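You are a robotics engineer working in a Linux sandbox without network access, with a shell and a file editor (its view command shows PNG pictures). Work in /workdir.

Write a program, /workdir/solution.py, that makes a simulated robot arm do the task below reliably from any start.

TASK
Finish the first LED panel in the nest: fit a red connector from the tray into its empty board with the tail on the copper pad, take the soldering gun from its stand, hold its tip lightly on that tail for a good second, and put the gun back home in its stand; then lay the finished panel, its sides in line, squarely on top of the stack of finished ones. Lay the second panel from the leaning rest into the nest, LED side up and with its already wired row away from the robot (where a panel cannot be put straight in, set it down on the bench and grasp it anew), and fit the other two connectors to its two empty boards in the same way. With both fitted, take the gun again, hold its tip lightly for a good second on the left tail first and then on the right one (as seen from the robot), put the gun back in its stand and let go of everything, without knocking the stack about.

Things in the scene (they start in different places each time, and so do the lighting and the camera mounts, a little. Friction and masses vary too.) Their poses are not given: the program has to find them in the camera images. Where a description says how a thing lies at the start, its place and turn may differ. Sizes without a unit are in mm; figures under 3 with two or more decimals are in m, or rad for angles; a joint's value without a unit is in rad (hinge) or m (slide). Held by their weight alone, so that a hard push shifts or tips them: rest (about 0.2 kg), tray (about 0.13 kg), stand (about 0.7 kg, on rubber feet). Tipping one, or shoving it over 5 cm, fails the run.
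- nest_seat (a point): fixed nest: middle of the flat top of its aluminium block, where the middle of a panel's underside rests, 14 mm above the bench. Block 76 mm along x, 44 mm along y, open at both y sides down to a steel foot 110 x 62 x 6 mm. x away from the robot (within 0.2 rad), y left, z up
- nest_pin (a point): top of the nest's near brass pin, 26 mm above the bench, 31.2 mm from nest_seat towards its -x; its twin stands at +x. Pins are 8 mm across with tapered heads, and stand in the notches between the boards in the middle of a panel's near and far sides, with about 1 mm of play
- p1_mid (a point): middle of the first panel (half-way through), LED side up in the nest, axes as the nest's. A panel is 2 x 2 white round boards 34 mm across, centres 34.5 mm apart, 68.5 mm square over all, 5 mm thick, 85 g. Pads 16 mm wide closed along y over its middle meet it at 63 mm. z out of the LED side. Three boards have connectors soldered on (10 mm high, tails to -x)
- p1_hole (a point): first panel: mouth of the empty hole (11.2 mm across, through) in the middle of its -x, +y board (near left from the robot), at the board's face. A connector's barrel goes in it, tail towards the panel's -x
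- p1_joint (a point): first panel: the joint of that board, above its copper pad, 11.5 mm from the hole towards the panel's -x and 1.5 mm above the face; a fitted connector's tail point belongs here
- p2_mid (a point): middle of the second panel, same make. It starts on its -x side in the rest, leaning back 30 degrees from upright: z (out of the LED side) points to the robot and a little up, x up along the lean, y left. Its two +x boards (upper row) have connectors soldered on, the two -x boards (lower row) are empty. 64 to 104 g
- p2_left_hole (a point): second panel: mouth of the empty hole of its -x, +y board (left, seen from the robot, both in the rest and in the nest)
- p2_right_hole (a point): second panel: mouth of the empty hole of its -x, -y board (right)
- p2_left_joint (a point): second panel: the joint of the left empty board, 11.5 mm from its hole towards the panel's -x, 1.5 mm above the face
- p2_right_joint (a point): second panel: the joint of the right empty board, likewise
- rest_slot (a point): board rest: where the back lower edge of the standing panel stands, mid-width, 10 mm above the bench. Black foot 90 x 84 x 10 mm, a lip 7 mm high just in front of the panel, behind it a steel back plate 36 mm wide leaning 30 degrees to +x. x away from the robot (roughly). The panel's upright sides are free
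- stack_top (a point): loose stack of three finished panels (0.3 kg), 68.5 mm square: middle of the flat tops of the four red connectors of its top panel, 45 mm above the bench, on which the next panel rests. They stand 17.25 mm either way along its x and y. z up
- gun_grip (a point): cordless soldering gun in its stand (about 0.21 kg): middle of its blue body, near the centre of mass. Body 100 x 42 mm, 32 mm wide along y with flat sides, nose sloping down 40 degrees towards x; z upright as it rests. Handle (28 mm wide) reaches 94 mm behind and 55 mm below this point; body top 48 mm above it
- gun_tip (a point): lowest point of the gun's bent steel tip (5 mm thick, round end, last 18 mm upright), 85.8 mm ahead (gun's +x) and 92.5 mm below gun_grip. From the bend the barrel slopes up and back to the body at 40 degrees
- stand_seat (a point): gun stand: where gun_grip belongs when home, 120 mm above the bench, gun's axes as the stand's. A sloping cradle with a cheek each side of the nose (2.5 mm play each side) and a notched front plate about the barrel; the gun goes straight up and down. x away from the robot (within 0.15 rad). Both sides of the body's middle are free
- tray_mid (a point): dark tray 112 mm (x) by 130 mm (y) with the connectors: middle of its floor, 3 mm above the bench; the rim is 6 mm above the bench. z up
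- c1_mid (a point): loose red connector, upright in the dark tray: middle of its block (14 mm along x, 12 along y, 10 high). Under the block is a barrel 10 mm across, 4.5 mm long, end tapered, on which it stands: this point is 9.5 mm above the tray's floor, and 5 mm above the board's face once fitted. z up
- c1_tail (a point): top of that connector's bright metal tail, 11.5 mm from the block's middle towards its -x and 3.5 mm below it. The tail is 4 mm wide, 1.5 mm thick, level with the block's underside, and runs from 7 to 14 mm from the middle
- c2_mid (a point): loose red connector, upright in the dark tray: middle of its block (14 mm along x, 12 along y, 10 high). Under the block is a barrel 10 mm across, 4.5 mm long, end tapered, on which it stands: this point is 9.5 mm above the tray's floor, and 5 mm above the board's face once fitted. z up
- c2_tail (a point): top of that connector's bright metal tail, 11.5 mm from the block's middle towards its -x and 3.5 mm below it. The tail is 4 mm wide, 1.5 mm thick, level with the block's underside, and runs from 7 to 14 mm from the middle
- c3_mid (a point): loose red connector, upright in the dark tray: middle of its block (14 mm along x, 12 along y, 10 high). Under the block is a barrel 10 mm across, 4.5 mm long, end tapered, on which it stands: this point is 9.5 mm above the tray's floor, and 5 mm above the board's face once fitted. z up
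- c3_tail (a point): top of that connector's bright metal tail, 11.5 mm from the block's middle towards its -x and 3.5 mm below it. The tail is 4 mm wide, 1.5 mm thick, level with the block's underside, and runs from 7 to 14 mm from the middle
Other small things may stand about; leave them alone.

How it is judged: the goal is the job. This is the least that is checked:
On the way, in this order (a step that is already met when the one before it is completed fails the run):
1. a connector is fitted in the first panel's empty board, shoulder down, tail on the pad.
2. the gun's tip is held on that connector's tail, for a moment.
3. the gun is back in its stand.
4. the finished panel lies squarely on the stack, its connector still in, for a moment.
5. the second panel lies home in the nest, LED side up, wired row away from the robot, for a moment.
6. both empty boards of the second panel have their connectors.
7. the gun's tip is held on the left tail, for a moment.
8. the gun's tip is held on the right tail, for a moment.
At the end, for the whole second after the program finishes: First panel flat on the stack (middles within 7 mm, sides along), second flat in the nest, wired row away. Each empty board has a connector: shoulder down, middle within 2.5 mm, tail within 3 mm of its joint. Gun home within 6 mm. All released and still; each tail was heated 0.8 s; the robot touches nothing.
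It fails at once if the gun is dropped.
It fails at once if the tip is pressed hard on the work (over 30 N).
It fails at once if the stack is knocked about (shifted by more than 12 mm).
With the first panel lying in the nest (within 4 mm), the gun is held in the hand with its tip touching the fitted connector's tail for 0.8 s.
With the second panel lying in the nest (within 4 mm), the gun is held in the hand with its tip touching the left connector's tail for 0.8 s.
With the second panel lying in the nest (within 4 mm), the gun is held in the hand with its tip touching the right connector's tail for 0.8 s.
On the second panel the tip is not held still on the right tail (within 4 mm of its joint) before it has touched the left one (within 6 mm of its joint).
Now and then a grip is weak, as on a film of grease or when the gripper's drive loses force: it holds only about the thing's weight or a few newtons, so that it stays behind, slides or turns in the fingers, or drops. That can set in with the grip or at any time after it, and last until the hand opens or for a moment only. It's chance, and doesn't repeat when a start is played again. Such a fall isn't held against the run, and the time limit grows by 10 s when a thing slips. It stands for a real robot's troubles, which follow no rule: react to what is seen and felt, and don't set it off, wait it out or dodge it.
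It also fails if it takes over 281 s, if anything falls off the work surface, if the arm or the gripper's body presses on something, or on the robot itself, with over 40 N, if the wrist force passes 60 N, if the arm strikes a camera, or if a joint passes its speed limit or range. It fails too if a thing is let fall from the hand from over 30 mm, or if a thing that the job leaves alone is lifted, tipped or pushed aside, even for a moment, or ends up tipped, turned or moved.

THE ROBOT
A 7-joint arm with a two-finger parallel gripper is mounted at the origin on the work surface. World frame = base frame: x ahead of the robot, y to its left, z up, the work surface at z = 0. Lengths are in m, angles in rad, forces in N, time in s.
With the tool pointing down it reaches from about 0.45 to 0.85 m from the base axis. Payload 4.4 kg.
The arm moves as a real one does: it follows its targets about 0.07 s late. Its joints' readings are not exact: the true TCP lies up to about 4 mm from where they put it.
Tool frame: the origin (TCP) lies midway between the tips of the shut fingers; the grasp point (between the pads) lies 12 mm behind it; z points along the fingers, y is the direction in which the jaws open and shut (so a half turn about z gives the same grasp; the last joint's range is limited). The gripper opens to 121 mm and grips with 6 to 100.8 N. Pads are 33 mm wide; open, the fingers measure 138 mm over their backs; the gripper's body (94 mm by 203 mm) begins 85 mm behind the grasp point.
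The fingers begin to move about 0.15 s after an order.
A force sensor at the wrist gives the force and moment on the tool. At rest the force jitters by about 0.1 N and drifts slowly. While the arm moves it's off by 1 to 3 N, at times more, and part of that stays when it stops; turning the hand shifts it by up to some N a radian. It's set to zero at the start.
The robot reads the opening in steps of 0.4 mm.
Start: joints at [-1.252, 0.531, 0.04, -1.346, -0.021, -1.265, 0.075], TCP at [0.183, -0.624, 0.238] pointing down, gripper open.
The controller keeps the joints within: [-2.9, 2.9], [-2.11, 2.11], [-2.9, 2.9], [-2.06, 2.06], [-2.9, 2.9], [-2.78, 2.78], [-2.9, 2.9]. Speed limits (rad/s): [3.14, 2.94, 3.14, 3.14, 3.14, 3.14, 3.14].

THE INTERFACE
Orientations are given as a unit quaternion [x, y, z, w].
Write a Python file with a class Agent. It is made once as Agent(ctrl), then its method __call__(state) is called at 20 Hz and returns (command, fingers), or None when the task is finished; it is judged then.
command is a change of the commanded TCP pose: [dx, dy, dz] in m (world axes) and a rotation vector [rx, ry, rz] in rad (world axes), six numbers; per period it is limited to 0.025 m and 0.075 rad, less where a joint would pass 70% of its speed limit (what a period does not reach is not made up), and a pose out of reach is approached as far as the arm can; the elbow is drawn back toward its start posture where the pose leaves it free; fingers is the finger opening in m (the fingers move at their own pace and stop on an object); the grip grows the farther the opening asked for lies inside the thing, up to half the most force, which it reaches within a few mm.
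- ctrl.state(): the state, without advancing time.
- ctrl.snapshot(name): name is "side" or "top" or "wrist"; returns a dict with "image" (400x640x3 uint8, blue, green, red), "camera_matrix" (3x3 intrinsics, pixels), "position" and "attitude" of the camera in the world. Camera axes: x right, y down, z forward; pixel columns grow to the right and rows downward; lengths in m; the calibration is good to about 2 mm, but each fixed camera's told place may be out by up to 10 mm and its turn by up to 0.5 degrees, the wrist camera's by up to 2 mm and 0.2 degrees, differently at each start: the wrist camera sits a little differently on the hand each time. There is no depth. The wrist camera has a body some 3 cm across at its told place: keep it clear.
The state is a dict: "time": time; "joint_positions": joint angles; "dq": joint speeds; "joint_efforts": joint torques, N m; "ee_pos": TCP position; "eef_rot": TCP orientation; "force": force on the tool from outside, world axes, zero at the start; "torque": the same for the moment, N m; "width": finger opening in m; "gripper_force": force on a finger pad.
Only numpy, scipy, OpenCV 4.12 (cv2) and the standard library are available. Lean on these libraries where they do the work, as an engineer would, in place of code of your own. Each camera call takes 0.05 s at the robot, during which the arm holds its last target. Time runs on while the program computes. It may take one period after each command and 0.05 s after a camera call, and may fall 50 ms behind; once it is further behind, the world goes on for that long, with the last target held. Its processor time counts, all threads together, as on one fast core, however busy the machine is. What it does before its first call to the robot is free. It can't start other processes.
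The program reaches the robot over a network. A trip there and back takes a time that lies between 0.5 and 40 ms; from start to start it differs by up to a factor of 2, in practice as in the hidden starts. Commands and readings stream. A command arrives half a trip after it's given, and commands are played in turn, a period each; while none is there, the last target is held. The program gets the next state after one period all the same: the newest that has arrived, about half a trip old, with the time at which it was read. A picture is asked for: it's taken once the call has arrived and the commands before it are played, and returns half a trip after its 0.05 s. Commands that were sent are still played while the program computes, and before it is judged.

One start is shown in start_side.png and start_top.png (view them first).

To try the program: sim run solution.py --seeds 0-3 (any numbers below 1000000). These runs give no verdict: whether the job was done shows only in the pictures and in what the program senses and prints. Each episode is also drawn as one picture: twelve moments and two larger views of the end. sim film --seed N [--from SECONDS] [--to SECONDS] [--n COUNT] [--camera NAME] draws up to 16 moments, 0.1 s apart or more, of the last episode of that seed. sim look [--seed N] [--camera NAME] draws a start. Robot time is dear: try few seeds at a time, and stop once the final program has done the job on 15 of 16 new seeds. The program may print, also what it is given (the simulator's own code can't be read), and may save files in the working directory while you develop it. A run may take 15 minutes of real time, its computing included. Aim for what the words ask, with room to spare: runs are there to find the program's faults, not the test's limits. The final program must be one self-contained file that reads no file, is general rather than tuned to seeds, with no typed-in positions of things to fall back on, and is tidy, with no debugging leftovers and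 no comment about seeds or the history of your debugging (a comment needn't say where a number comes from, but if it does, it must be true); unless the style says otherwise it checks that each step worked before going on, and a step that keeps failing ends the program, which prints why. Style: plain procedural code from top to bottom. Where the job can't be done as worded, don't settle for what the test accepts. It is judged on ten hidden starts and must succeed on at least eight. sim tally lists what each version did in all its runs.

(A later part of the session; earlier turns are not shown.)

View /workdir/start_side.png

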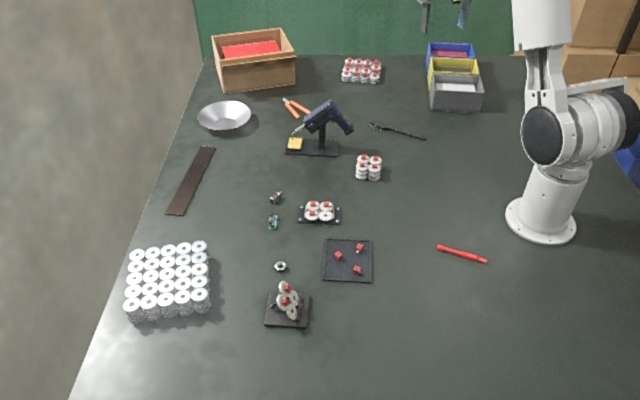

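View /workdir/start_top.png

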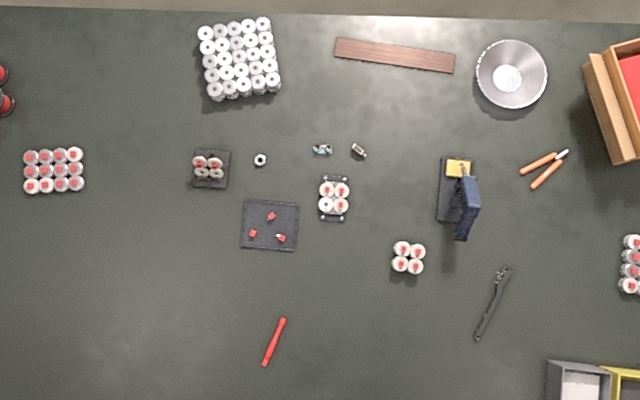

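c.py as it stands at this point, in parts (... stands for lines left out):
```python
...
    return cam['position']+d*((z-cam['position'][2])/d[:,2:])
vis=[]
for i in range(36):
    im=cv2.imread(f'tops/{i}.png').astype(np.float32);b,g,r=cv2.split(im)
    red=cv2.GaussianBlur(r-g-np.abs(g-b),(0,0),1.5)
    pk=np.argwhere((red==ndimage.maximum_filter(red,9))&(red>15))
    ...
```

View /workdir/pics/part_0_14.png

View /workdir/m.png

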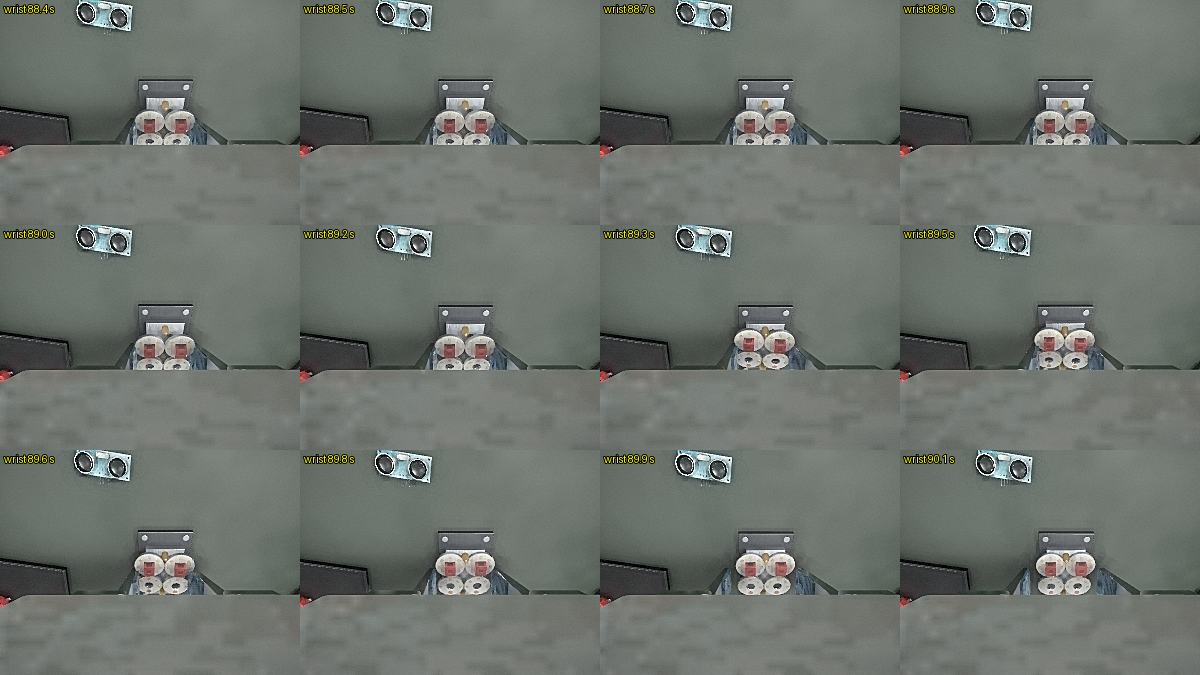

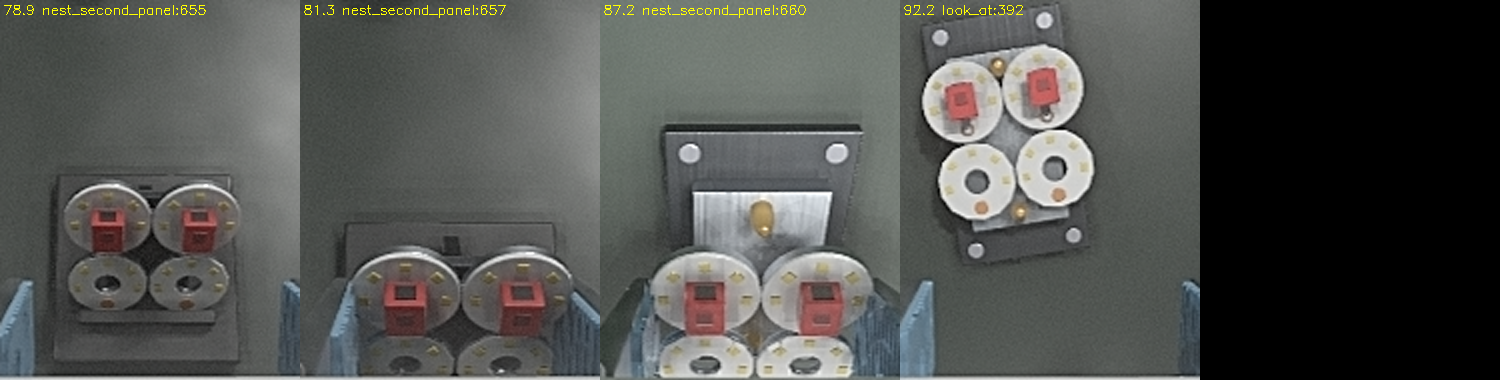

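```bash
cd /workdir; cat > x_lie.py <<'E'
# lay the three connectors down in other attitudes, to see what they look like
def do_job():
    robot.target, robot.fingers = hand(), OPEN
    robot.mount = robot.told_mount = inv(hand()) @ make_view(robot.ctrl.snapshot("wrist")).camera
    yield from survey()
    robot.fingers = 26 * MM
    view = yield from look_at(scene.tray)
    cs = [find_connector(view, p, scene.bench + 12.5 * MM)[0] for p in blobs(view, "red", 30)
          if norm((on_plane(view, [p.mean(0)], 15 * MM)[0] - scene.tray)[:2]) < 75 * MM]
    for c, k, ask, a in zip(cs, (0, 1, 0), (10.5, 12.5, 11), (.78, .78, -.3)):
        base = c @ turn(z=k * np.pi / 2)
        g = turn(y=-a) @ DOWN @ shift(5 * MM * np.sign(a), 0, -1 * MM)
        yield from travel(shift(z=25 * MM) @ base @ g, .06)
        yield from grasp(base @ g, (ask + 7) * MM)
        put = shift(*place(c) + (0, 0, 4 * MM if a > 0 else 1 * MM)) @ turn(z=-1.2 if k == 0 else .5) @ turn(y=2 * a) @ g
        yield from travel(put, .06)
        yield from set_fingers(26 * MM)
        yield from move(at_height(robot.target, .06))
    for c in cs:
        yield from look_at(place(c), height=.04)
    yield from look_at(scene.tray + (0, .08, 0), height=.04)
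E
sh mk.sh 1 x_lie.py; sim run dev.py --seeds 0 | tee out.txt; python3 - <<'E'
from dv import *
import re
L=pickle.load(open(re.findall(r'd/log\S+',open('out.txt').read())[0],'rb'))
V=L['views'][-4:]
cv2.imwrite('m.png',grid([crop(v.image,317,135,64,64,8) for v in V[:3]]+[crop(V[3].image,425,135,128,128,4)],2))
E
```

View /workdir/m.png

```text
seed 0: ran (30.07 s, 0.11 s of it while the program computed)
  peaks (forces smoothed over 0.04 s; joint_speed as a share of its limit): {'wrist_N': 14.6, 'joint_speed': 0.7}
  printed:
    8.1 calibrate_mount:239 q=0.85 d=[-1.43  0.75 -0.65] [0. 0. 0.]
    8.1 find_stand:447 q=0.72 d=[-0.85  0.03 -0.72] [0.   0.   0.06]
    15.8 grasp w=10.9 F=19.6 q=[ 1.13  1.1  -0.64 -1.72 -0.24 -0.74  2.12]
    Traceback (most recent call last):
      File "/workdir/dev.py", line 724, in __call__
        out = _Agent.__call__(self, state)
      File "/workdir/dev.py", line 697, in __call__
        return next(self.job, None)
      File "/workdir/dev.py", line 746, in do_job
        yield from travel(shift(z=25 * MM) @ base @ g, .06)
      File "/workdir/dev.py", line 322, in travel
        yield from settle(2 * MM)
      File "/workdir/dev.py", line 308, in settle
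        raise Failed("the arm cannot reach its target")
    program.Failed: the arm cannot reach its target
    
    d/log_5195_1371_287.pkl
seed 0 drawn, picture: /workdir/pics/film_11_0.png
1 run
```

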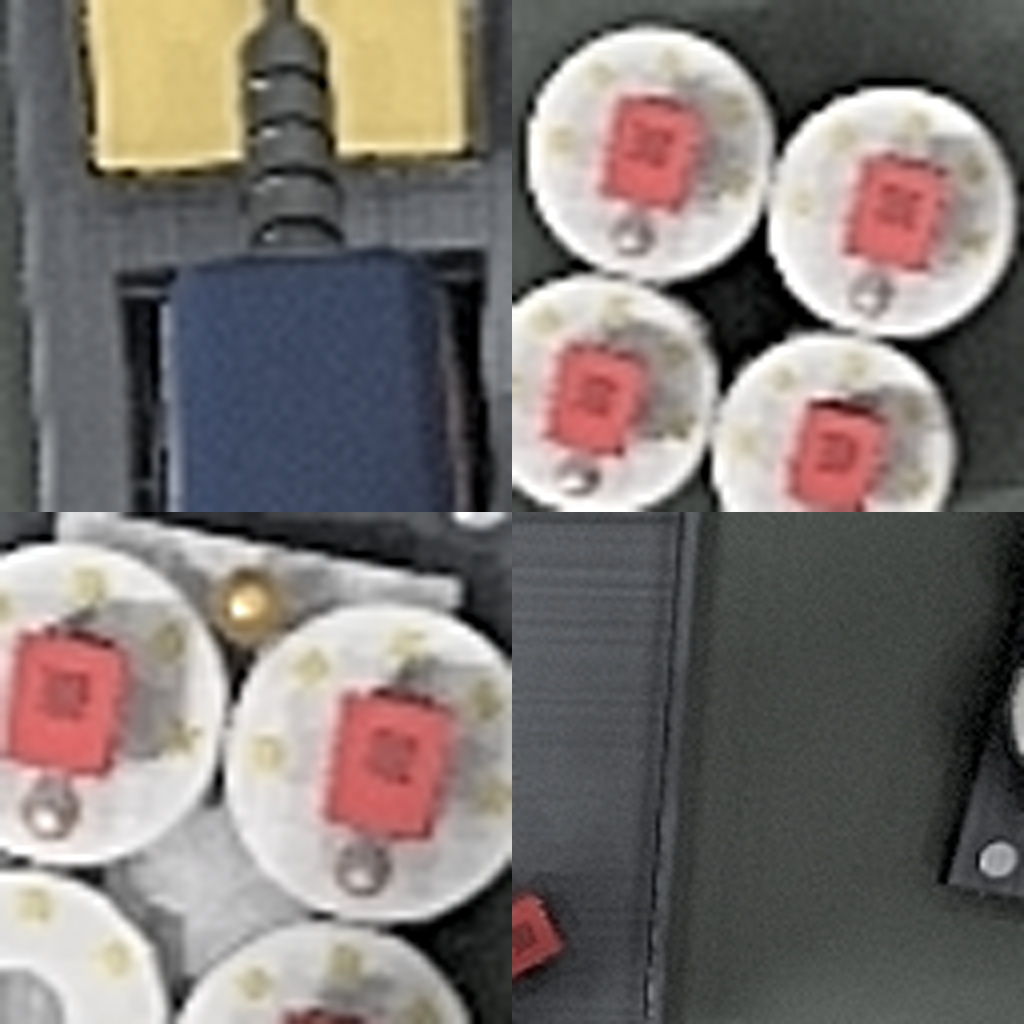

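```bash
cd /workdir; python3 - <<'E'
s=open('a_geom.py').read()
s=s.replace('''TRIES = 4
OPEN = 121 * MM

robot = SimpleNamespace()


class Failed(Exception):
    """A step cannot be made to work."""
''','''QUARTER = np.pi / 2

robot = SimpleNamespace(fingers=121 * MM, empty_below=0.0)
scene = SimpleNamespace(obstacles={}, panel=None)


class Failed(Exception):
    """A step cannot be made to work."""


class Slipped(Exception):
    """The thing is not, or no longer, held."""


def attempts(count, complaint):
    yield from range(count)
    raise Failed(complaint)
''')
s=s.replace('''DOWN = turn(x=np.pi)
''','''def bearing(point):
    return np.arctan2(point[1], point[0])


def apart(a, b):
    """The distance between two points, seen from above."""
    return norm(a[:2] - b[:2])


def at_height(pose, height):
    return shift(z=height - pose[2, 3]) @ pose


def agrees(pose, other, distance, degrees):
    gap = inv(other) @ pose
    return norm(place(gap)) < distance and norm(rotvec(gap)) < np.radians(degrees)


DOWN = turn(x=np.pi)
''')
s=s.replace('''NEAR_LEFT, NEAR_RIGHT, FAR''','''def solid(*spans):
    """A cloud of points that fills a box, given by its spans in mm."""
    axes = [np.linspace(low, high, int((high - low) / 7) + 2) for low, high in spans]
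    return np.stack(np.meshgrid(*axes), axis=-1).reshape(-1, 3) * MM


NEAR_LEFT, NEAR_RIGHT, FAR''',1)
s=s.replace('''"dark") for i in empty])
''','''"dark") for i in empty])


BARE = panel_model(())
FINISHED = panel_model(range(4))
FIRST = panel_model((NEAR_RIGHT, FAR_LEFT, FAR_RIGHT), (NEAR_LEFT,))
SECOND = panel_model((FAR_LEFT, FAR_RIGHT), (NEAR_LEFT, NEAR_RIGHT))
# The nest's frame is that of a panel lying in it. Its block and four screw heads are bright.
NEST = [(apply(shift(z=-2.5 * MM), box(76, 44, 0)), "bright")]
NEST += [(apply(shift(x * MM, y * MM), disc(7, -9.5)), "bright") for x in (-48, 48) for y in (-23, 23)]

# What the hand has to keep clear of, in the frames of the gun and of the panels where they start.
GUN_BULK = np.vstack([apply(SLOPE, solid((-50, 50), (-16, 16), (-21, 21))),
                      apply(SLOPE, solid((-52, -14), (-15, 15), (-100, -21))),
                      solid((-15, 55), (-23, 23), (-112, -30)), solid((-45, 105), (-36, 36), (-112, -110))])
NEST_BULK = np.vstack([solid((-55, 55), (-31, 31), (-16, -10)), solid((-38, 38), (-22, 22), (-6, -2)),
                       solid((-35, -28), (-3, 3), (3, 9)), solid((28, 35), (-3, 3), (3, 9))])
STACK_BULK = solid((-33, 33), (-33, 33), (-30, 12))
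REST_BULK = solid((-34, 30), (-18, 18), (-7, -3))
''')
s+='''

def best_fit(view, model, guesses, spread, reaches):
    fits = [fit(view, model, guess, spread, reaches) for guess in guesses]
    return max(fits, key=lambda found: found[1], default=(None, 0.0))


def blobs(view, name, level):
    """The pixels of each patch in which a colour channel passes a level."""
    mask = (channel(view.image, name) > level) & (view.clear > 0)
    labels = cv2.connectedComponents(mask.astype(np.uint8))[1]
    patches = ndimage.value_indices(labels, ignore_value=0).values()
    return [np.c_[columns, rows] for rows, columns in patches if len(rows) > 45]


def patch_place(view, patch, height):
    return on_plane(view, [patch.mean(0)], height)[0]


def patch_pose(view, patch, height):
    """A level frame at the middle of a rectangular patch, along its sides."""
    points = on_plane(view, patch, height)[:, :2] / MM
    (x, y), _, degrees = cv2.minAreaRect(points.astype(np.float32))
    return shift(x * MM, y * MM, height) @ turn(z=wrap(np.radians(degrees), QUARTER))


def hide(view, points):
    cv2.fillConvexPoly(view.clear, cv2.convexHull(project(view, points).round().astype(np.int32)), 0)


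def wrist_view():
    """A wrist picture, with the gripper's body and fingers masked out."""
    view = make_view(robot.ctrl.snapshot("wrist"))
    view.hand = view.camera @ inv(robot.told_mount)
    view.camera = view.hand @ robot.mount
    view.clear[int(project(view, apply(view.hand, (-12 * MM, 0, 0)))[1]):] = 0
    for side in (-1, 1):
        finger = [(x * MM, side * (robot.state["width"] / 2 + y * MM), z * MM)
                  for x in (-17, 17) for y, z in ((0, 0), (6, 0), (2, -97), (12, -97))]
        hide(view, apply(view.hand, finger))
    return view


def calibrate_mount(views):
    """Correct the wrist camera's told place by where it sees the pads of the open hand."""
    image = np.median([view.image for view in views], axis=0)
    view = SimpleNamespace(image=image, matrix=views[0].matrix, camera=robot.told_mount,
                           clear=np.zeros_like(views[0].clear))
    (left, bottom), (right, _) = project(view, [(-12 * MM, y * MM, 0) for y in (-77, 77)]).astype(int)
    view.clear[:bottom, left:right] = 1
    pads, agreement = fit(view, PADS, np.eye(4), (3, 3, 1, 0, 0, 0), (6, 4, 3, 3))
    if agreement < 0.3:
        raise Failed("the wrist camera does not see the finger pads")
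    robot.mount = shift(*-place(pads)[:2]) @ robot.told_mount
'''
s=s.replace('box(31.6, 2.4, 100)','box(30.2, 2.4, 100)')
open('a_geom.py','w').write(s)
E
cat > b_arm.py <<'E'


# ---------------------------------------------------------------- the arm

SIDEWAYS = np.array([1, 1, 0, 1, 1, 1])
GAP = 3.5 * MM


def hand():
    return shift(*robot.state["ee_pos"]) @ turn(*Rotation.from_quat(robot.state["eef_rot"]).as_rotvec())


def twist(pose):
    """About how far the hand is turned from the middle of the last joint's range."""
    return wrap(heading(pose) - bearing(place(pose)) - 0.06)


def within_stretch(pose):
    shoulder_to_wrist = norm(apply(pose, (0, 0, -0.376)) - (0, 0, 0.287))
    return 0.493 < shoulder_to_wrist < 0.9


def reachable(pose):
    return within_stretch(pose) and abs(twist(pose)) < 2.7 - slant(pose @ DOWN)


def clearance(pose, inner, outer):
    """The gap between the bulky things and the hand, its fingers anywhere between two openings."""
    if not scene.obstacles:
        return np.inf
    points = apply(inv(pose), np.vstack(list(scene.obstacles.values()))) / MM
    points[:, 1] = np.abs(points[:, 1])
    near, far = inner / 2 / MM + 1, outer / 2 / MM + 8
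    fingers = (-16.5, near, -97), (16.5, far, 0)
    slides = (-24, 0, -97), (24, far + 35, -80)
    body = (-55, 0, -230), (55, 110, -90)
    wrist = (-90, 0, -440), (90, 90, -190)
    return MM * min(norm(points - np.clip(points, low, high), axis=1).min()
                    for low, high in (fingers, slides, body, wrist))


def backed_off(pose, floor):
    """The hand drawn back along its fingers until the pads' corners are above a floor."""
    lowest = apply(pose, [(-16.5 * MM, 0, 0), (16.5 * MM, 0, 0)])[:, 2].min()
    return pose @ shift(z=max(0, floor - lowest) / pose[2, 2])


def step(goal, steer=0):
    """One period's command. Along the axes in `steer` the arm's tracking error is taken out."""
    def between(a, b):
        return np.r_[place(b) - place(a), rotvec(b @ inv(a))]

    if robot.state["width"] < robot.empty_below and robot.state["gripper_force"] < 1:
        robot.empty_below = 0.0
        raise Slipped
    command = between(robot.target, goal) + 0.15 * steer * between(hand(), robot.target)
    robot.target = goal
    yield command, robot.fingers


def route(start, goal):
    """The straight way, turning as the last joint allows: a function of 0..1, and its time at top speed."""
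    way = place(goal) - place(start)
    first, last = (bearing(place(pose)) + twist(pose) for pose in (start, goal))
    unturned = turn(z=-first) @ shift(*-place(start)) @ start
    tipping = rotvec(turn(z=-last) @ goal @ inv(unturned))

    def along(k):
        return shift(*place(start) + k * way) @ turn(z=first + k * (last - first)) @ turn(*k * tipping) @ unturned

    return along, max(norm(way) / 0.35, abs(last - first) / 1.6, norm(tipping) / 0.9)


def move(goal, pace=1.0):
    along, extent = route(robot.target, goal)
    seconds = max(1.9 * extent, 1.6 * np.sqrt(extent)) / pace
    upright = agrees(at_height(goal, 0), at_height(robot.target, 0), 2 * MM, 1)
    for t in np.linspace(0, 1, int(seconds / PERIOD) + 2)[1:]:
        yield from step(along(t ** 3 * (10 - 15 * t + 6 * t * t)), SIDEWAYS * upright)


def settle(tolerance=0.35 * MM):
    calm = 0
    for _ in range(50):
        yield from step(robot.target, 1)
        calm = calm + 1 if agrees(hand(), robot.target, tolerance, 0.5) else 0
        if calm == 3:
            return
    if not agrees(hand(), robot.target, 3 * MM, 5):
        raise Failed("the arm cannot reach its target")


def travel(goal, height=0.0, pace=1.0):
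    """Go up, across at `height` or as much above as the way needs, and down to the goal."""
    along, _ = route(robot.target, goal)
    openings = sorted((robot.fingers, robot.state["width"]))
    lowest = max(height, goal[2, 3], robot.target[2, 3])
    for level in lowest + np.arange(0, 0.2, 0.01):
        poses = (at_height(along(k), level) for k in np.linspace(0, 1, 13))
        if all(within_stretch(pose) and clearance(pose, *openings) > GAP for pose in poses):
            break
    else:
        raise Failed("there is no clear way for the hand")
    yield from move(at_height(robot.target, level), pace)
    yield from move(at_height(goal, level), pace)
    if not agrees(hand(), robot.target, 5 * MM, 3):
        yield from settle(2 * MM)
    yield from move(goal, pace)
    yield from settle(0.7 * MM)


def look_at(point, height, yaw=0.0):
    """A wrist picture from straight above a point, with the fingertips at `height` or more."""
    pose = shift(point[0], point[1], height) @ turn(z=yaw) @ DOWN @ shift(-60 * MM, 16 * MM)
    while pose[2, 3] < 0.35 and not (within_stretch(pose) and clearance(pose, 0, robot.fingers) > GAP):
        pose = shift(z=10 * MM) @ pose
    yield from travel(pose)
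    return wrist_view()


def give_way(force):
    """A small sideways shift that relieves a sideways force."""
    excess = force[:2] - np.clip(force[:2], -1.5, 1.5)
    return shift(*np.clip(0.02 * excess, -0.15, 0.15) * MM)


def lower(expected, beyond, limit):
    """Feel the way down, slowest near the expected height, until the work pushes back with `limit`.

    Gives up `beyond` that height. Returns the force read before touching."""
    yield from settle()
    readings = []
    for _ in range(4):
        yield from step(robot.target)
        readings.append(robot.state["force"])
    free = np.mean(readings, axis=0)
    while robot.target[2, 3] > expected - beyond:
        force = robot.state["force"] - free
        if force[2] > limit:
            break
        speed = np.clip(2 * (robot.target[2, 3] - expected), 4 * MM, 8 * MM)
        yield from step(give_way(force) @ shift(z=-speed * PERIOD) @ robot.target, SIDEWAYS)
    return free


def press(free, push, seconds):
    """Hold a light downward push; returns the forces felt."""
    felt = []
    for _ in range(round(seconds / PERIOD)):
        force = robot.state["force"] - free
        felt.append(force[2])
        rise = np.clip(0.012 * (force[2] - push), -0.1, 0.15) * MM
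        yield from step(give_way(force) @ shift(z=rise) @ robot.target)
    return np.array(felt)


def seat(expected):
    """Lower the held thing into its place, easing it along tapers. Returns whether it got there."""
    free = yield from lower(expected, 5 * MM, 3)
    for _ in range(10):
        if hand()[2, 3] < expected + 2.5 * MM:
            break
        yield from press(free, 7, 0.4)
    yield from press(free, 2, 0.3)
    return hand()[2, 3] < expected + 2.5 * MM


def grasp(pose, width, squeeze, feel=False):
    """Move in, by feel if asked, and close on a thing while giving way to it."""
    if feel:
        yield from move(shift(z=12 * MM) @ pose, 0.7)
        free = yield from lower(pose[2, 3], 0, 2)
        if robot.state["force"][2] - free[2] > 1.5:
            yield from move(at_height(robot.target, hand()[2, 3] + 0.5 * MM))
    else:
        yield from move(pose, 0.7)
        yield from settle()
    free = robot.state["force"]
    robot.fingers = width - squeeze
    robot.empty_below = width - 0.65 * squeeze
    firm = 0
    for _ in range(24):
        yield from step(give_way(robot.state["force"] - free) @ robot.target)
        firm = firm + 1 if grip_is_firm() else 0
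        if firm == 5:
            return
    raise Slipped


def grip_is_firm():
    return robot.state["gripper_force"] > 12


def release(opening):
    robot.fingers, robot.empty_below = opening, 0.0
    for _ in range(30):
        yield from step(robot.target)
        if robot.state["width"] > opening - MM:
            return
E
cat > c_job.py <<'E'


# ---------------------------------------------------------------- finding things

OVER_GUN = 0.19
OVER_PANELS = 0.1
OVER_BLOCKS = 45 * MM


def find_layout(view):
    """Rough places in the top picture: the panels by their number of red blocks, the stand by its sponge."""
    def peaks(name, blur, level, height):
        smooth = cv2.GaussianBlur(channel(view.image, name), (0, 0), blur)
        rows, columns = np.nonzero((smooth == cv2.dilate(smooth, np.ones((9, 9)))) & (smooth > level))
        return on_plane(view, np.c_[columns, rows][np.argsort(-smooth[rows, columns])], height)

    def ahead(points):
        return [p for p in points if 0.39 < norm(p[:2]) < 0.87 and abs(bearing(p)) < 0.85]

    blocks = peaks("red", 1.5, 30, 30 * MM)
    labels = fclusterdata(blocks, 44 * MM, "distance")
    groups = {count: [] for count in (1, 2, 3, 4)}
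    for label, count in zip(*np.unique(labels, return_counts=True)):
        if count in groups:
            groups[count] += ahead([blocks[labels == label].mean(0)])
    sponges = ahead(peaks("yellow", 6, 25, 14 * MM))
    if not sponges or not all(groups.values()):
        raise Failed("the top camera does not show the connectors, both panels, the stack and the stand")
    rest, nest, stack = (min(groups[count], key=lambda p: abs(bearing(p))) for count in (2, 3, 4))
    middle = np.median(groups[1], axis=0)
    tray = np.mean(sorted(groups[1], key=lambda p: apart(p, middle))[:3], axis=0)
    return tray, rest, nest, stack, sponges[0]


def find_spare_place(view, near):
    """A bare patch of bench, well within reach, for setting a thing down to grasp it anew."""
    edges = cv2.Canny(view.image.astype(np.uint8), 60, 120)
    room = cv2.distanceTransform(255 - edges, cv2.DIST_L2, 3) * view.camera[2, 3] / view.matrix[0, 0]
    spots = np.array([(r * np.cos(a), r * np.sin(a), 0) for r in (0.53, 0.56, 0.59)
                      for a in np.arange(-0.9, 0.9, 0.03)])
    free = np.minimum(sample(room, project(view, spots)[None])[0], 0.12)
    return spots[np.argmax(free - 0.15 * norm(spots - near, axis=1))]


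def find_panels(view, near, model, lies):
    """Panels near a point, best fit first. `lies` lists the heights and leans (degrees) to start from.

    Each pair of red blocks is tried as the panel's far row."""
    patches = blobs(view, "red", 30)
    found = []
    for height, degrees in lies:
        lean = turn(y=-np.radians(degrees))
        row = apply(lean, (17.25 * MM, 0, 8.5 * MM))
        blocks = [patch_place(view, patch, height + row[2]) for patch in patches]
        for left, right in product([b for b in blocks if apart(b, near) < 0.13], repeat=2):
            if abs(norm(left - right) - 34 * MM) < 5 * MM:
                guess = shift(*(left + right) / 2) @ turn(z=bearing(left - right) - QUARTER) @ shift(*-row) @ lean
                found.append(fit(view, model, guess, (5, 5, 10, 0.15, 0.15, 0.1), (6, 4, 3, 2, 2)))
    return [pose for pose, agreement in sorted(found, key=lambda f: -f[1]) if agreement > 0.55]


def find_flat_panel(view, near, model, height, name):
    for panel in find_panels(view, near, model, [(height, 0)]):
        if apart(place(panel), near) < 45 * MM:
            return fit(view, model, shift(*place(panel)) @ turn(z=heading(panel)), (3, 3, 5, 0, 0, 0.05))[0]
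    raise Failed(f"the wrist camera does not find {name}")


def find_stand(view):
    guesses = [patch_pose(view, patch, 14 * MM) @ inv(SPONGE) for patch in blobs(view, "yellow", 35)
               if len(patch) > 400]
    stand, agreement = best_fit(view, STAND, guesses, (5, 5, 1, 0, 0, 0.1), (6, 4, 2, 2))
    if agreement < 0.4:
        raise Failed("the wrist camera does not find the gun's stand")
    return stand


def see_nested_panel(view):
    """Update the pose of the panel in the nest."""
    panel, agreement = fit(view, BARE, scene.panel, (3, 3, 0.3, 0, 0, 0.05))
    if agreement < 0.4:
        raise Failed("the panel is no longer to be seen in the nest")
    scene.panel = panel


def survey():
    top = make_view(robot.ctrl.snapshot("top"))
    tray, rest, nest, stack, sponge = find_layout(top)
    views = []
    for point, height in ((sponge, OVER_GUN), (stack, OVER_GUN), (nest, OVER_PANELS)):
        views.append((yield from look_at(point, height)))
    calibrate_mount(views)
    for view in views:
        view.camera = view.hand @ robot.mount
    scene.stand = find_stand(views[0])
    scene.stack = find_flat_panel(views[1], stack, FINISHED, 32.5 * MM, "the stack")
    scene.nest = scene.panel = find_flat_panel(views[2], nest, FIRST, 16.5 * MM, "the first panel")
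    scene.wired = [NEAR_RIGHT, FAR_LEFT, FAR_RIGHT]
    scene.bench = scene.nest[2, 3] - 16.5 * MM
    top_error = np.mean([place(scene.nest @ BOARDS[i]) for i in scene.wired], axis=0) - nest
    scene.tray, scene.rest = tray + top_error, rest + top_error
    scene.spare = find_spare_place(top, tray) + top_error
    scene.obstacles = {"gun": apply(scene.stand, GUN_BULK), "nest": apply(scene.nest, NEST_BULK),
                       "stack": apply(scene.stack, STACK_BULK),
                       "rest": scene.rest * (1, 1, 0) + solid((-25, 25), (-42, 42), (60, 75))}


# ---------------------------------------------------------------- connectors

BLOCK_OPENING = 26 * MM
BLOCK_SQUEEZE = 2.2 * MM
# The ways a connector can lie, each with the height of its middle.
UPRIGHT = shift(z=9.5 * MM)
TOPPLED = [shift(z=7 * MM) @ turn(y=QUARTER), shift(z=6 * MM) @ turn(x=QUARTER),
           shift(z=6 * MM) @ turn(x=-QUARTER), shift(z=5 * MM) @ turn(x=np.pi)]


def floor_under(point):
    """The height of what a loose connector rests on there."""
    x, y, _ = np.abs(apply(inv(scene.nest), point)) / MM
    if max(x, y) < 34:
        return scene.bench + 19 * MM
    if x < 55 and y < 31:
        return scene.bench + 6 * MM
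    return scene.bench + np.interp(apart(point, scene.tray) / MM, (50, 85), (3, 0)) * MM


def loose_patches(view):
    """The red patches that may be loose connectors, each with its place."""
    wired = [place(scene.panel @ BOARDS[i]) for i in scene.wired]
    found = []
    for patch in blobs(view, "red", 30):
        on_panel = patch_place(view, patch, scene.bench + 26 * MM)
        point = patch_place(view, patch, floor_under(on_panel) + 10 * MM)
        area = len(patch) * (apply(inv(view.camera), point)[2] / view.matrix[0, 0] / MM) ** 2
        high_up = patch_place(view, patch, 50 * MM)
        if (80 < area < 450 and min(apart(on_panel, block) for block in wired) > 8 * MM
                and apart(high_up, place(scene.stack)) > 45 * MM and apart(high_up, scene.rest) > 35 * MM):
            found.append((patch, point))
    return found


def find_connector(view, patch, point):
    """The pose of the connector that makes a red patch, or None."""
    ground = at_height(patch_pose(view, patch, floor_under(point) + 13 * MM), floor_under(point))
    guesses = [ground @ turn(z=k * QUARTER) @ UPRIGHT for k in range(4)]
    connector, agreement = best_fit(view, CONNECTOR, guesses, (3, 3, 0, 0, 0, 0.3), (3, 3, 2))
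    return connector if agreement > 0.7 else None


def search_connector(near):
    """The connector that was last left near a point, or else the handiest one in the tray."""
    if near is None:
        view = yield from look_at(scene.tray, OVER_BLOCKS)
        seen = [find_connector(view, patch, point) for patch, point in loose_patches(view)
                if apart(point, scene.tray) < 60 * MM]
        upright = [c for c in seen if c is not None and slant(c) < 0.1]
        if upright:
            return min(upright, key=lambda c: (fitting_grip(c) is None, abs(twist(c))))
        near = scene.tray
    for centre, height in ((near, OVER_PANELS), (near, 0.3)):
        view = yield from look_at(centre, height)
        for spot in sorted((point for _, point in loose_patches(view)), key=lambda p: apart(p, near))[:3]:
            if norm(spot[:2]) < 0.36:
                continue
            view = yield from look_at(spot, OVER_BLOCKS)
            for patch, point in loose_patches(view):
                connector = find_connector(view, patch, point) if apart(point, spot) < 12 * MM else None
                if connector is not None:
                    return connector
    raise Failed("no loose connector is to be found")


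def fitting_grip(connector):
    """A hold, in the connector's frame, with which it can go straight into a board; or None.

    The pads sit forward of its middle, so that they clear the nest's pin."""
    if slant(connector) > 0.1:
        return None
    for lean in np.radians([0, 3, -3, 6, -6, -9, -12]):
        grip = backed_off(turn(y=lean) @ shift(8.5 * MM, 0, -2 * MM) @ DOWN, -4 * MM)
        pick, put = connector @ grip, scene.panel @ BOARDS[NEAR_LEFT] @ grip
        if reachable(pick) and reachable(put) and clearance(pick, 12 * MM, BLOCK_OPENING) > MM:
            return grip
    return None


def regrasp_plans(connector):
    """Ways to stand a connector up, or else to set it down turned handier: pick pose, put pose, width."""
    floor = floor_under(place(connector))
    outward = np.r_[scene.spare[:2], 0]
    for righting, extra, k in product((1, 0), np.radians([0, 6, -6, 12, -12, 18, -18]), range(4)):
        frame = connector @ turn(z=k * QUARTER)
        if abs(frame[2, 1]) > 0.2 or (k % 2 and slant(connector) > 2):
            continue
        level = shift(*place(connector)) @ turn(z=bearing(frame[:, 1]) - QUARTER)
        pitch = np.arctan2(frame[:, 2] @ level[:, 0], frame[2, 2])
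        undo = righting * np.clip(pitch, -QUARTER, QUARTER)
        lean = undo / 2 + extra
        beside_tail = k % 2 and abs(pitch - undo) > 1
        aside = 14 * np.sign(pitch) if beside_tail else -10 * np.sin(lean)
        pick = backed_off(level @ turn(y=lean) @ DOWN @ shift(aside * MM, 0, 1 * MM), floor + 0.7 * MM)
        width = (14 if k % 2 else 12) * MM
        if not reachable(pick) or clearance(pick, width, BLOCK_OPENING) < MM:
            continue
        spot = at_height(shift(*scene.spare), scene.bench + (9.5 if abs(pitch - undo) < 1 else 6.5) * MM)
        motions = [spot @ turn(z=yaw) @ turn(y=-undo) @ inv(level) for yaw in np.arange(12) * np.pi / 6]
        axis = 2 if abs(np.sin(pitch - undo)) > 0.7 else 0
        for motion in sorted(motions, key=lambda m: -(m @ connector)[:3, axis] @ outward):
            put = backed_off(motion @ pick, scene.bench)
            if reachable(put) and clearance(put, width, BLOCK_OPENING) > GAP:
                yield pick, put, width


def set_down(pose, height, opening):
    yield from travel(shift(z=8 * MM) @ pose, height, 0.8)
    yield from lower(pose[2, 3], 8 * MM, 2)
    yield from release(opening)


def regrasp_connector(connector):
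    plan = next(regrasp_plans(connector), None)
    if plan is None:
        raise Failed("a connector lies where the hand cannot take it")
    pick, put, width = plan
    yield from travel(shift(z=20 * MM) @ pick, OVER_BLOCKS)
    yield from grasp(pick, width, BLOCK_SQUEEZE, feel=True)
    yield from set_down(put, OVER_BLOCKS, BLOCK_OPENING)


def insert_connector(connector, grip, board):
    """Take an upright connector and push it into a board. Returns whether it went all the way down."""
    look = shift(z=20 * MM) @ connector @ shift(-40 * MM) @ grip
    while not within_stretch(look) and look[2, 3] < 0.2:
        look = shift(z=10 * MM) @ look
    yield from travel(look, OVER_BLOCKS)
    seen, agreement = fit(wrist_view(), CONNECTOR, connector, (3, 3, 0, 0, 0, 0.1), (5, 3, 2))
    connector = seen if agreement > 0.6 else connector
    yield from move(shift(z=15 * MM) @ connector @ grip)
    yield from grasp(connector @ grip, 12 * MM, BLOCK_SQUEEZE, feel=apart(place(connector), scene.tray) > 50 * MM)

    fitted = scene.panel @ BOARDS[board] @ FITTED
    yield from travel(shift(z=18 * MM) @ fitted @ shift(-12 * MM) @ grip, pace=0.8)
    see_nested_panel(wrist_view())
    put = scene.panel @ BOARDS[board] @ FITTED @ grip
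    yield from move(shift(z=14 * MM) @ put)
    yield from move(shift(z=8 * MM) @ put, 0.6)
    if (yield from seat(put[2, 3])):
        yield from release(18 * MM)
        return True
    spot = at_height(shift(*scene.spare), scene.bench) @ turn(z=bearing(scene.spare)) @ UPRIGHT
    yield from set_down(spot @ grip, OVER_BLOCKS, BLOCK_OPENING)
    return False


def connector_is_fitted(board):
    view = yield from look_at(place(scene.panel @ BOARDS[board]), OVER_BLOCKS, heading(scene.panel))
    see_nested_panel(view)
    fitted = scene.panel @ BOARDS[board] @ FITTED
    connector, agreement = fit(view, CONNECTOR, fitted, (3, 3, 0, 0, 0, 0.2), (4, 3, 2))
    return agreement > 0.7 and agrees(connector, fitted, 1.4 * MM, 6)


def fit_connector(board):
    left_at = None
    for _ in attempts(7, "a connector will not go into its board"):
        robot.fingers = BLOCK_OPENING
        connector = yield from search_connector(left_at)
        grip = fitting_grip(connector)
        try:
            if grip is None:
                yield from regrasp_connector(connector)
            else:
                yield from insert_connector(connector, grip, board)
        except Slipped:
            print("A connector slipped.")
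            yield from release(18 * MM)
        left_at = place(robot.target)
        if apart(left_at, place(scene.panel)) < 50 * MM and (yield from connector_is_fitted(board)):
            scene.wired.append(board)
            return


# ---------------------------------------------------------------- the gun

GUN_OPENING = 60 * MM
GUN_GRIP = shift(z=-15 * MM) @ DOWN
GUN_LIFT = 60 * MM
JOINT = np.array([-11.4, 0, 1.5]) * MM


def find_gun(view, expected, spread):
    """The gun, with its tip against the sponge, when it may have slid or swung from where it is expected."""
    guesses = [expected @ shift(x * MM, 0, z * MM) @ turn(y=pitch)
               for x in (0, -8, 8) for z in (0, -15, -30) for pitch in np.arange(-0.45, 0.5, 0.09)]
    gun, _ = best_fit(view, GUN, guesses, spread, (5, 3, 3))
    return fit(view, GUN, gun, spread, (3, 3))


def gun_has_moved(view, taken):
    """Whether the rings on the barrel and the nose's edge have left the pixels they had when it was taken."""
    def strip(picture, margin):
        rows = np.arange(front[1] - margin, nose[1] + margin, 0.5)
        columns = front[0] + (rows - front[1]) * (nose[0] - front[0]) / (nose[1] - front[1])
        pixels = np.c_[columns, rows][:, None] + [(k, 0) for k in range(-2, 3)]
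        return np.diff(np.log(sample(picture.image, pixels).mean(1) + 20), axis=0)

    front, nose = project(taken, apply(taken.gun @ SLOPE, np.array([(88, 0, 6), (42, 0, 21)]) * MM)).round()
    match = cv2.matchTemplate(strip(view, 4), strip(taken, 0), cv2.TM_CCOEFF_NORMED).ravel()
    return match.max() < 0.6 or abs(match.argmax() - 8) > 2


def heat_tail(board, taken):
    """Hold the tip on a board's tail. Returns whether it stayed there, with the gun steady in the hand."""
    def on_joint():
        return shift(*apply(scene.panel @ BOARDS[board], JOINT) - apply(taken.gun, TIP)) @ taken.hand

    yield from travel(shift(z=22 * MM) @ on_joint(), pace=0.8)
    view = wrist_view()
    if gun_has_moved(view, taken) or not grip_is_firm():
        return False
    see_nested_panel(view)
    touch = on_joint()
    yield from move(shift(z=8 * MM) @ touch, 0.6)
    free = yield from lower(touch[2, 3], 5 * MM, 1.2)
    heated = abs(hand()[2, 3] - touch[2, 3]) < 4 * MM
    if heated:
        felt = yield from press(free, 2.5, 1.5)
        heated = (felt.min() > 0.7 and apart(place(hand()), place(touch)) < 1.2 * MM
                  and not gun_has_moved(wrist_view(), taken))
    yield from move(shift(z=22 * MM) @ robot.target, 0.8)
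    return heated


def put_gun_home(taken, steady):
    held = inv(taken.hand) @ taken.gun
    yield from travel(shift(z=GUN_LIFT if steady else GUN_LIFT + 30 * MM) @ scene.stand @ inv(held), pace=0.8)
    view = wrist_view()
    feel_from = 8 * MM
    if not steady or gun_has_moved(view, taken):
        gun, agreement = find_gun(view, view.hand @ held, (5, 0, 8, 0, 0.1, 0))
        held = inv(view.hand) @ gun if agreement > 0.4 else held
        feel_from = 25 * MM
        yield from move(shift(z=GUN_LIFT) @ scene.stand @ inv(held), 0.8)
    home = scene.stand @ inv(held)
    yield from move(shift(z=feel_from) @ home, 0.6)
    yield from lower(home[2, 3], feel_from, 3)


def look_at_gun():
    """The gun's pose on its stand, and whether that is home."""
    robot.fingers = GUN_OPENING
    yield from travel(at_height(scene.stand @ GUN_GRIP, OVER_GUN))
    view = wrist_view()
    scene.stand = find_stand(view)
    gun, agreement = fit(view, GUN, scene.stand, (3, 3, 1, 0, 0.05, 0.03), (4, 3, 3))
    if agreement > 0.42 and agrees(gun, scene.stand, 3.5 * MM, 3.5):
        return scene.stand, True
    gun, agreement = find_gun(view, shift(z=15 * MM) @ scene.stand, (5, 5, 5, 0.03, 0.1, 0.05))
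    if agreement < 0.42:
        raise Failed("the gun has fallen off its stand")
    return gun, False


def solder(boards):
    """Heat the boards' tails in order. A gun that shifts in the hand is put home and taken anew."""
    for _ in attempts(6, "the tails cannot be heated and the gun put home"):
        gun, home = yield from look_at_gun()
        if home and not boards:
            return
        try:
            yield from grasp(gun @ GUN_GRIP, 32 * MM, 7 * MM)
            taken = wrist_view()
            taken.gun, _ = fit(taken, GUN, taken.hand @ inv(GUN_GRIP), (3, 0.2, 0.3, 0, 0.01, 0.003), (4, 3, 3))
            yield from move(shift(z=GUN_LIFT) @ robot.target, 0.6)
            steady = home and grip_is_firm() and not gun_has_moved(wrist_view(), taken)
            while steady and boards:
                steady = yield from heat_tail(boards[0], taken)
                if steady:
                    boards = boards[1:]
            if not steady:
                print("The gun is not steady in the hand.")
            yield from put_gun_home(taken, steady)
        except Slipped:
            print("The gun slipped.")
        yield from release(GUN_OPENING)


# ---------------------------------------------------------------- panels

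PANEL_WIDTH = 68.5 * MM
PANEL_OPENING = 84 * MM
ANY_LIE = [(47 * MM, 0), (10 * MM, 0), (20 * MM, 25), (20 * MM, -25), (41 * MM, 60)]


def panel_grip(lean):
    """The hand on a panel's sides, leaning towards its +x, just deep enough to hold both rows."""
    depth = max(6, 17.25 * np.sin(abs(lean)))
    aside = -np.sign(lean) * max(0, 16.5 - 17.25 * np.cos(lean))
    return turn(y=lean) @ DOWN @ shift(aside * MM, 0, depth * MM)


def plan_panel(panel, goals, sides):
    """The first goal, and a hold in the panel's frame, with reach and room at both ends.

    The hand shares the panel's lean between picking and putting. The spare place is the last resort."""
    spare = at_height(shift(*scene.spare), scene.bench + 2.5 * MM)
    choices = list(product(goals, sides))
    choices += product([spare @ turn(z=bearing(scene.spare) + yaw) for yaw in (0, 1.5, -1.5)], range(4))
    for gap, (goal, k), extra in product((GAP, 0.5 * MM), choices, sorted(range(-21, 22, 3), key=abs)):
        frame = panel @ turn(z=k * QUARTER)
        lean = np.arctan2(frame[2, 0], frame[2, 2]) / 2 + np.radians(extra)
        grip = inv(panel) @ backed_off(frame @ panel_grip(lean), scene.bench + 0.5 * MM)
        if all(reachable(pose @ grip) and clearance(pose @ grip, PANEL_WIDTH, PANEL_OPENING) > gap
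               for pose in (panel, goal)):
            return goal, grip
    raise Failed("a panel lies where the hand cannot take it")


def held_panel(view, model, grip):
    """The panel's pose in the hand, as seen."""
    panel, agreement = fit(view, model, view.hand @ inv(grip), (3, 0.3, 1, 0.01, 0.1, 0.02))
    return inv(view.hand) @ panel, agreement


def carry_panel(panel, model, goal, grip, feel):
    robot.fingers = PANEL_OPENING
    yield from travel(panel @ grip @ shift(-12 * MM, 0, -50 * MM))
    seen, agreement = fit(wrist_view(), model, panel, (3, 3, 2, 0.01, 0.01, 0.03))
    panel = seen if agreement > 0.5 else panel
    yield from move(panel @ grip @ shift(z=-25 * MM))
    yield from grasp(panel @ grip, PANEL_WIDTH, 8 * MM, feel)
    view = wrist_view()
    grip = inv(panel) @ view.hand
    taken, agreement_then = held_panel(view, model, grip)

    if slant(panel) > 0.3:
        # Draw a leaning panel up over the lip, then level it while backing away from what it leant on.
        lifted = shift(z=2 * MM) @ panel @ shift(14 * MM * np.sign(panel[2, 0]))
        level = shift(*place(lifted) + panel[:3, 2] * (65, 65, 0) * MM) @ turn(z=heading(panel))
        yield from move(lifted @ grip, 0.6)
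        yield from move(at_height(level, 52 * MM) @ grip, 0.9)
    passes_stack = min(apart(place(pose), place(scene.stack)) for pose in (panel, goal)) < 85 * MM
    height = at_height(goal, 62 * MM if passes_stack else 40 * MM) @ grip
    yield from travel(shift(z=17 * MM) @ goal @ grip, height[2, 3], 0.8)

    view = wrist_view()
    now, agreement = held_panel(view, model, grip)
    if agreement < 0.65 * agreement_then or not agrees(now, taken, 3 * MM, 6):
        print("A panel shifted in the hand.")
        put = at_height(shift(*scene.spare), scene.bench + 2.5 * MM) @ turn(z=bearing(scene.spare)) @ grip
        yield from travel(at_height(put, 45 * MM), OVER_PANELS, 0.8)
        yield from lower(scene.bench, 3 * MM, 2.5)
        return
    if goal is scene.nest:
        hide(view, apply(view.hand @ inv(grip), box(70, 70, 5)))
        seen, agreement = fit(view, NEST, goal, (3, 3, 0.3, 0, 0, 0.01))
        goal = seen if agreement > 0.6 else goal
    put = goal @ grip
    yield from move(shift(z=13 * MM) @ put)
    yield from seat(backed_off(put, scene.bench)[2, 3])


def move_panel(panel, model, goals, sides, tolerance, name):
    """Bring a panel to one of its goals, fetching it again from wherever it slips. Returns its pose there."""
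    for attempt in attempts(5, f"{name} cannot be laid in its place"):
        goal, grip = plan_panel(panel, goals, sides)
        try:
            yield from carry_panel(panel, model, goal, grip, feel=attempt > 0)
        except Slipped:
            print("A panel slipped.")
        yield from release(PANEL_OPENING)
        left_at = place(robot.target @ inv(grip))
        view = yield from look_at(left_at - (20 * MM, 0, 0), OVER_PANELS)
        panel, agreement = fit(view, model, goal, (5, 5, 5, 0.1, 0.1, 0.1))
        if agreement < 0.8:
            panel = find_lost_panel(view, left_at, model, name)
        if any(agrees(panel, wanted, tolerance, 4) for wanted in goals):
            return panel


def find_lost_panel(view, near, model, name):
    for panel in find_panels(view, near, model, ANY_LIE):
        if apart(place(panel), place(scene.stack)) > 12 * MM or panel[2, 3] > scene.stack[2, 3] + 7 * MM:
            return panel
    raise Failed(f"{name} is not to be found lying LED side up")


def stack_first_panel():
    goals = [scene.stack @ shift(z=15 * MM) @ turn(z=k * QUARTER) for k in range(4)]
    goals.sort(key=lambda goal: abs(heading(goal)))
    scene.stack = yield from move_panel(scene.panel, FINISHED, goals, (0, 2, 1, 3), 5 * MM, "the first panel")
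    scene.obstacles["stack"] = apply(scene.stack, STACK_BULK)


def nest_second_panel():
    view = yield from look_at(scene.rest - (55 * MM, 0, 0), OVER_PANELS)
    found = find_panels(view, scene.rest, SECOND, [(41 * MM, 60)])
    if not found:
        raise Failed("the wrist camera does not find the second panel")
    scene.obstacles["rest"] = apply(found[0], REST_BULK)
    panel = yield from move_panel(found[0], SECOND, [scene.nest], (0,), 3.5 * MM, "the second panel")
    scene.panel = at_height(shift(*place(panel)), scene.nest[2, 3]) @ turn(z=heading(panel))
    scene.wired = [FAR_LEFT, FAR_RIGHT]


# ---------------------------------------------------------------- the job

def do_job():
    robot.target = hand()
    robot.mount = robot.told_mount = inv(hand()) @ make_view(robot.ctrl.snapshot("wrist")).camera
    try:
        yield from survey()
        yield from fit_connector(NEAR_LEFT)
        yield from solder([NEAR_LEFT])
        yield from stack_first_panel()
        yield from nest_second_panel()
        yield from fit_connector(NEAR_LEFT)
        yield from fit_connector(NEAR_RIGHT)
        yield from solder([NEAR_LEFT, NEAR_RIGHT])
        print("Job done.")
    except Failed as reason:
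        print(f"Stopped: {reason}.")


class Agent:
    def __init__(self, ctrl):
        robot.ctrl = ctrl
        self.job = do_job()

    def __call__(self, state):
        robot.state = state
        return next(self.job, None)
E
python3 - <<'E'
s=open('hooks.py').read()
s=s.replace("class Agent(_Agent):",'''_lower, _plan, _moved = lower, plan_panel, gun_has_moved
def lower(expected, *a):
    w = _who()
    r = yield from _lower(expected, *a)
    if VERB: print(f"{robot.state['time']:.1f} lower {w} dz={(hand()[2,3]-expected)*1000:.1f} f={robot.state['force']-r}")
    return r
def plan_panel(panel, *a):
    goal, grip = _plan(panel, *a)
    print("plan", place(panel)*1000, np.degrees(rotvec(panel)), "->", place(goal)*1000, np.degrees([heading(goal), heading(grip), slant(grip@DOWN)]),
          np.array([clearance(p@grip, PANEL_WIDTH, PANEL_OPENING) for p in (panel, goal)])*1000)
    return goal, grip
_mt = cv2.matchTemplate
def gun_has_moved(v, t):
    def mt(*a):
        m = _mt(*a)
        if VERB: print(f"   match {m.max():.2f} {m.argmax()-8}")
        return m
    cv2.matchTemplate = mt
    r = _moved(v, t); cv2.matchTemplate = _mt
    return r
class Agent(_Agent):''').replace("if VERB and not w.startswith(('find_conn', 'find_panel', '<')):","if VERB and not w.startswith(('find_conn', 'find_panel', 'best_fit', '<')) and (VERB > 1 or q < 0.85 or w.startswith(('conn', 'move_p', 'carry'))):")
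open('hooks.py','w').write(s)
E
sh mk.sh 1; cat > t6.py <<'E'
from dv import *
import dev as S,glob
from dev import *
robot.state={'time':0}
for f in sorted(glob.glob('d/log_*')):
    L=pickle.load(open(f,'rb'))
    V={v.t:v for v in L['views']}
    for v in V.values(): v.image=v.image.astype(np.float32)
    for t,w,m,g,T,q in L['fits']:
        if w=='solder:568':
            ref=V[t]; ref.gun=T
            for v in V.values():
                if t<v.t<t+24 and v.who[:6]=='solder' and v.width<.04: print(v.who,end='');gun_has_moved(v,ref)
s,l=pickle.load(open('d/p1.pkl','rb'))
for i in range(36):
    v=make_view(dict(s['top'],image=cv2.imread(f'tops/{i}.png')))
    o=find_layout(v); print(i,np.array(o)[:,:2].ravel(),find_spare_place(v,o[0]))
E
python3 t6.py
```

```text
solder:572   match 0.98 0
solder:578   match 0.96 0
solder:585   match 0.87 0
solder:572   match 0.99 0
solder:578   match 0.78 0
solder:585   match 0.77 0
solder:572   match 0.96 0
solder:578   match 0.98 0
solder:585   match 0.79 0
solder:578   match 0.98 0
solder:585   match 0.73 0
solder:588   match 0.96 0
solder:572   match 1.00 0
solder:578   match 1.00 0
solder:585   match 0.99 0
solder:588   match 1.00 0
solder:572   match 1.00 0
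solder:578   match 1.00 0
solder:585   match 0.99 0
solder:578   match 1.00 0
solder:585   match 0.99 0
solder:588   match 1.00 0
solder:572   match 0.97 0
solder:578   match 0.97 0
solder:585   match 0.93 0
solder:588   match 0.98 0
solder:572   match 0.99 0
solder:578   match 0.98 0
solder:585   match 0.98 0
solder:578   match 0.99 0
solder:585   match 0.98 0
solder:588   match 0.99 0
0 [ 0.52  0.14  0.56  0.37  0.56 -0.03  0.43 -0.18  0.63 -0.3 ] [0.39 0.36 0.  ]
1 [ 0.48  0.2   0.62  0.32  0.58 -0.02  0.49 -0.21  0.69 -0.3 ] [0.38 0.37 0.  ]
2 [ 0.49  0.14  0.65  0.29  0.55 -0.06  0.49 -0.2   0.65 -0.29] [0.45 0.33 0.  ]
3 [ 0.44  0.17  0.61  0.31  0.59 -0.04  0.48 -0.13  0.69 -0.27] [0.43 0.36 0.  ]
4 [ 0.45  0.17  0.6   0.3   0.59 -0.05  0.47 -0.2   0.67 -0.3 ] [0.4  0.35 0.  ]
5 [ 0.45  0.18  0.65  0.34  0.59  0.03  0.49 -0.15  0.68 -0.27] [0.46 0.38 0.  ]
6 [ 0.52  0.12  0.66  0.26  0.56 -0.06  0.43 -0.19  0.66 -0.34] [0.44 0.3  0.  ]
7 [ 0.47  0.15  0.62  0.28  0.58 -0.02  0.52 -0.19  0.65 -0.34] [0.41 0.34 0.  ]
8 [ 0.48  0.17  0.55  0.35  0.55  0.    0.48 -0.18  0.67 -0.31] [0.38 0.37 0.  ]
9 [ 0.46  0.1   0.6   0.35  0.6  -0.05  0.49 -0.21  0.67 -0.27] [0.41 0.34 0.  ]
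10 [ 0.47  0.2   0.63  0.38  0.6   0.02  0.51 -0.1   0.66 -0.2 ] [0.46 0.38 0.  ]
11 [ 0.48  0.14  0.6   0.33  0.56 -0.05  0.43 -0.24  0.7  -0.32] [0.41 0.34 0.  ]
12 [ 0.52  0.16  0.61  0.32  0.54 -0.02  0.48 -0.2   0.65 -0.28] [0.41 0.34 0.  ]
13 [ 0.56  0.17  0.57  0.33  0.59  0.01  0.45 -0.19  0.66 -0.25] [0.4  0.35 0.  ]
14 [ 0.53  0.13  0.67  0.3   0.61 -0.06  0.45 -0.16  0.68 -0.3 ] [0.49 0.33 0.  ]
15 [ 0.51  0.19  0.61  0.37  0.57 -0.01  0.44 -0.23  0.65 -0.26] [0.4  0.35 0.  ]
16 [ 0.5   0.14  0.58  0.32  0.57 -0.01  0.43 -0.24  0.69 -0.28] [0.4  0.35 0.  ]
17 [ 0.51  0.15  0.62  0.3   0.61 -0.05  0.41 -0.21  0.68 -0.29] [0.42 0.32 0.  ]
18 [ 0.47  0.17  0.66  0.3   0.6  -0.03  0.55 -0.12  0.69 -0.31] [0.4  0.35 0.  ]
19 [ 0.42  0.2   0.54  0.37  0.59  0.02  0.4  -0.21  0.68 -0.28] [0.37 0.38 0.  ]
20 [ 0.5   0.12  0.64  0.32  0.58 -0.02  0.44 -0.13  0.68 -0.28] [0.43 0.31 0.  ]
21 [ 0.52  0.18  0.6   0.4   0.59  0.03  0.46 -0.19  0.68 -0.24] [0.4  0.35 0.  ]
22 [ 0.51  0.19  0.61  0.35  0.59 -0.03  0.46 -0.17  0.7  -0.3 ] [0.4  0.35 0.  ]
23 [ 0.49  0.15  0.64  0.28  0.63  0.03  0.46 -0.13  0.7  -0.22] [0.42 0.32 0.  ]
24 [ 0.51  0.15  0.61  0.36  0.57 -0.06  0.48 -0.23  0.68 -0.33] [0.42 0.32 0.  ]
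25 [ 0.44  0.19  0.6   0.33  0.6  -0.03  0.49 -0.22  0.69 -0.3 ] [0.42 0.37 0.  ]
26 [ 0.51  0.13  0.59  0.35  0.61  0.    0.44 -0.16  0.7  -0.21] [0.42 0.32 0.  ]
27 [ 0.47  0.07  0.65  0.29  0.64 -0.03  0.49 -0.17  0.73 -0.26] [0.46 0.26 0.  ]
28 [ 0.54  0.16  0.56  0.36  0.57 -0.    0.5  -0.13  0.64 -0.29] [0.38 0.37 0.  ]
29 [ 0.43  0.16  0.54  0.35  0.56 -0.03  0.45 -0.17  0.71 -0.31] [0.37 0.38 0.  ]
30 [ 0.5   0.13  0.58  0.32  0.58 -0.01  0.47 -0.18  0.68 -0.25] [0.4  0.35 0.  ]
31 [ 0.49  0.12  0.62  0.34  0.58 -0.05  0.46 -0.18  0.67 -0.28] [0.43 0.31 0.  ]
32 [ 0.46  0.21  0.58  0.36  0.57 -0.05  0.54 -0.19  0.7  -0.3 ] [0.38 0.37 0.  ]
33 [ 0.49  0.12  0.64  0.34  0.61 -0.04  0.45 -0.18  0.71 -0.33] [0.43 0.31 0.  ]
34 [ 0.53  0.11  0.66  0.31  0.55 -0.04  0.48 -0.14  0.65 -0.32] [0.47 0.3  0.  ]
35 [ 0.42  0.18  0.59  0.34  0.57  0.03  0.42 -0.14  0.69 -0.25] [0.42 0.37 0.  ]
```

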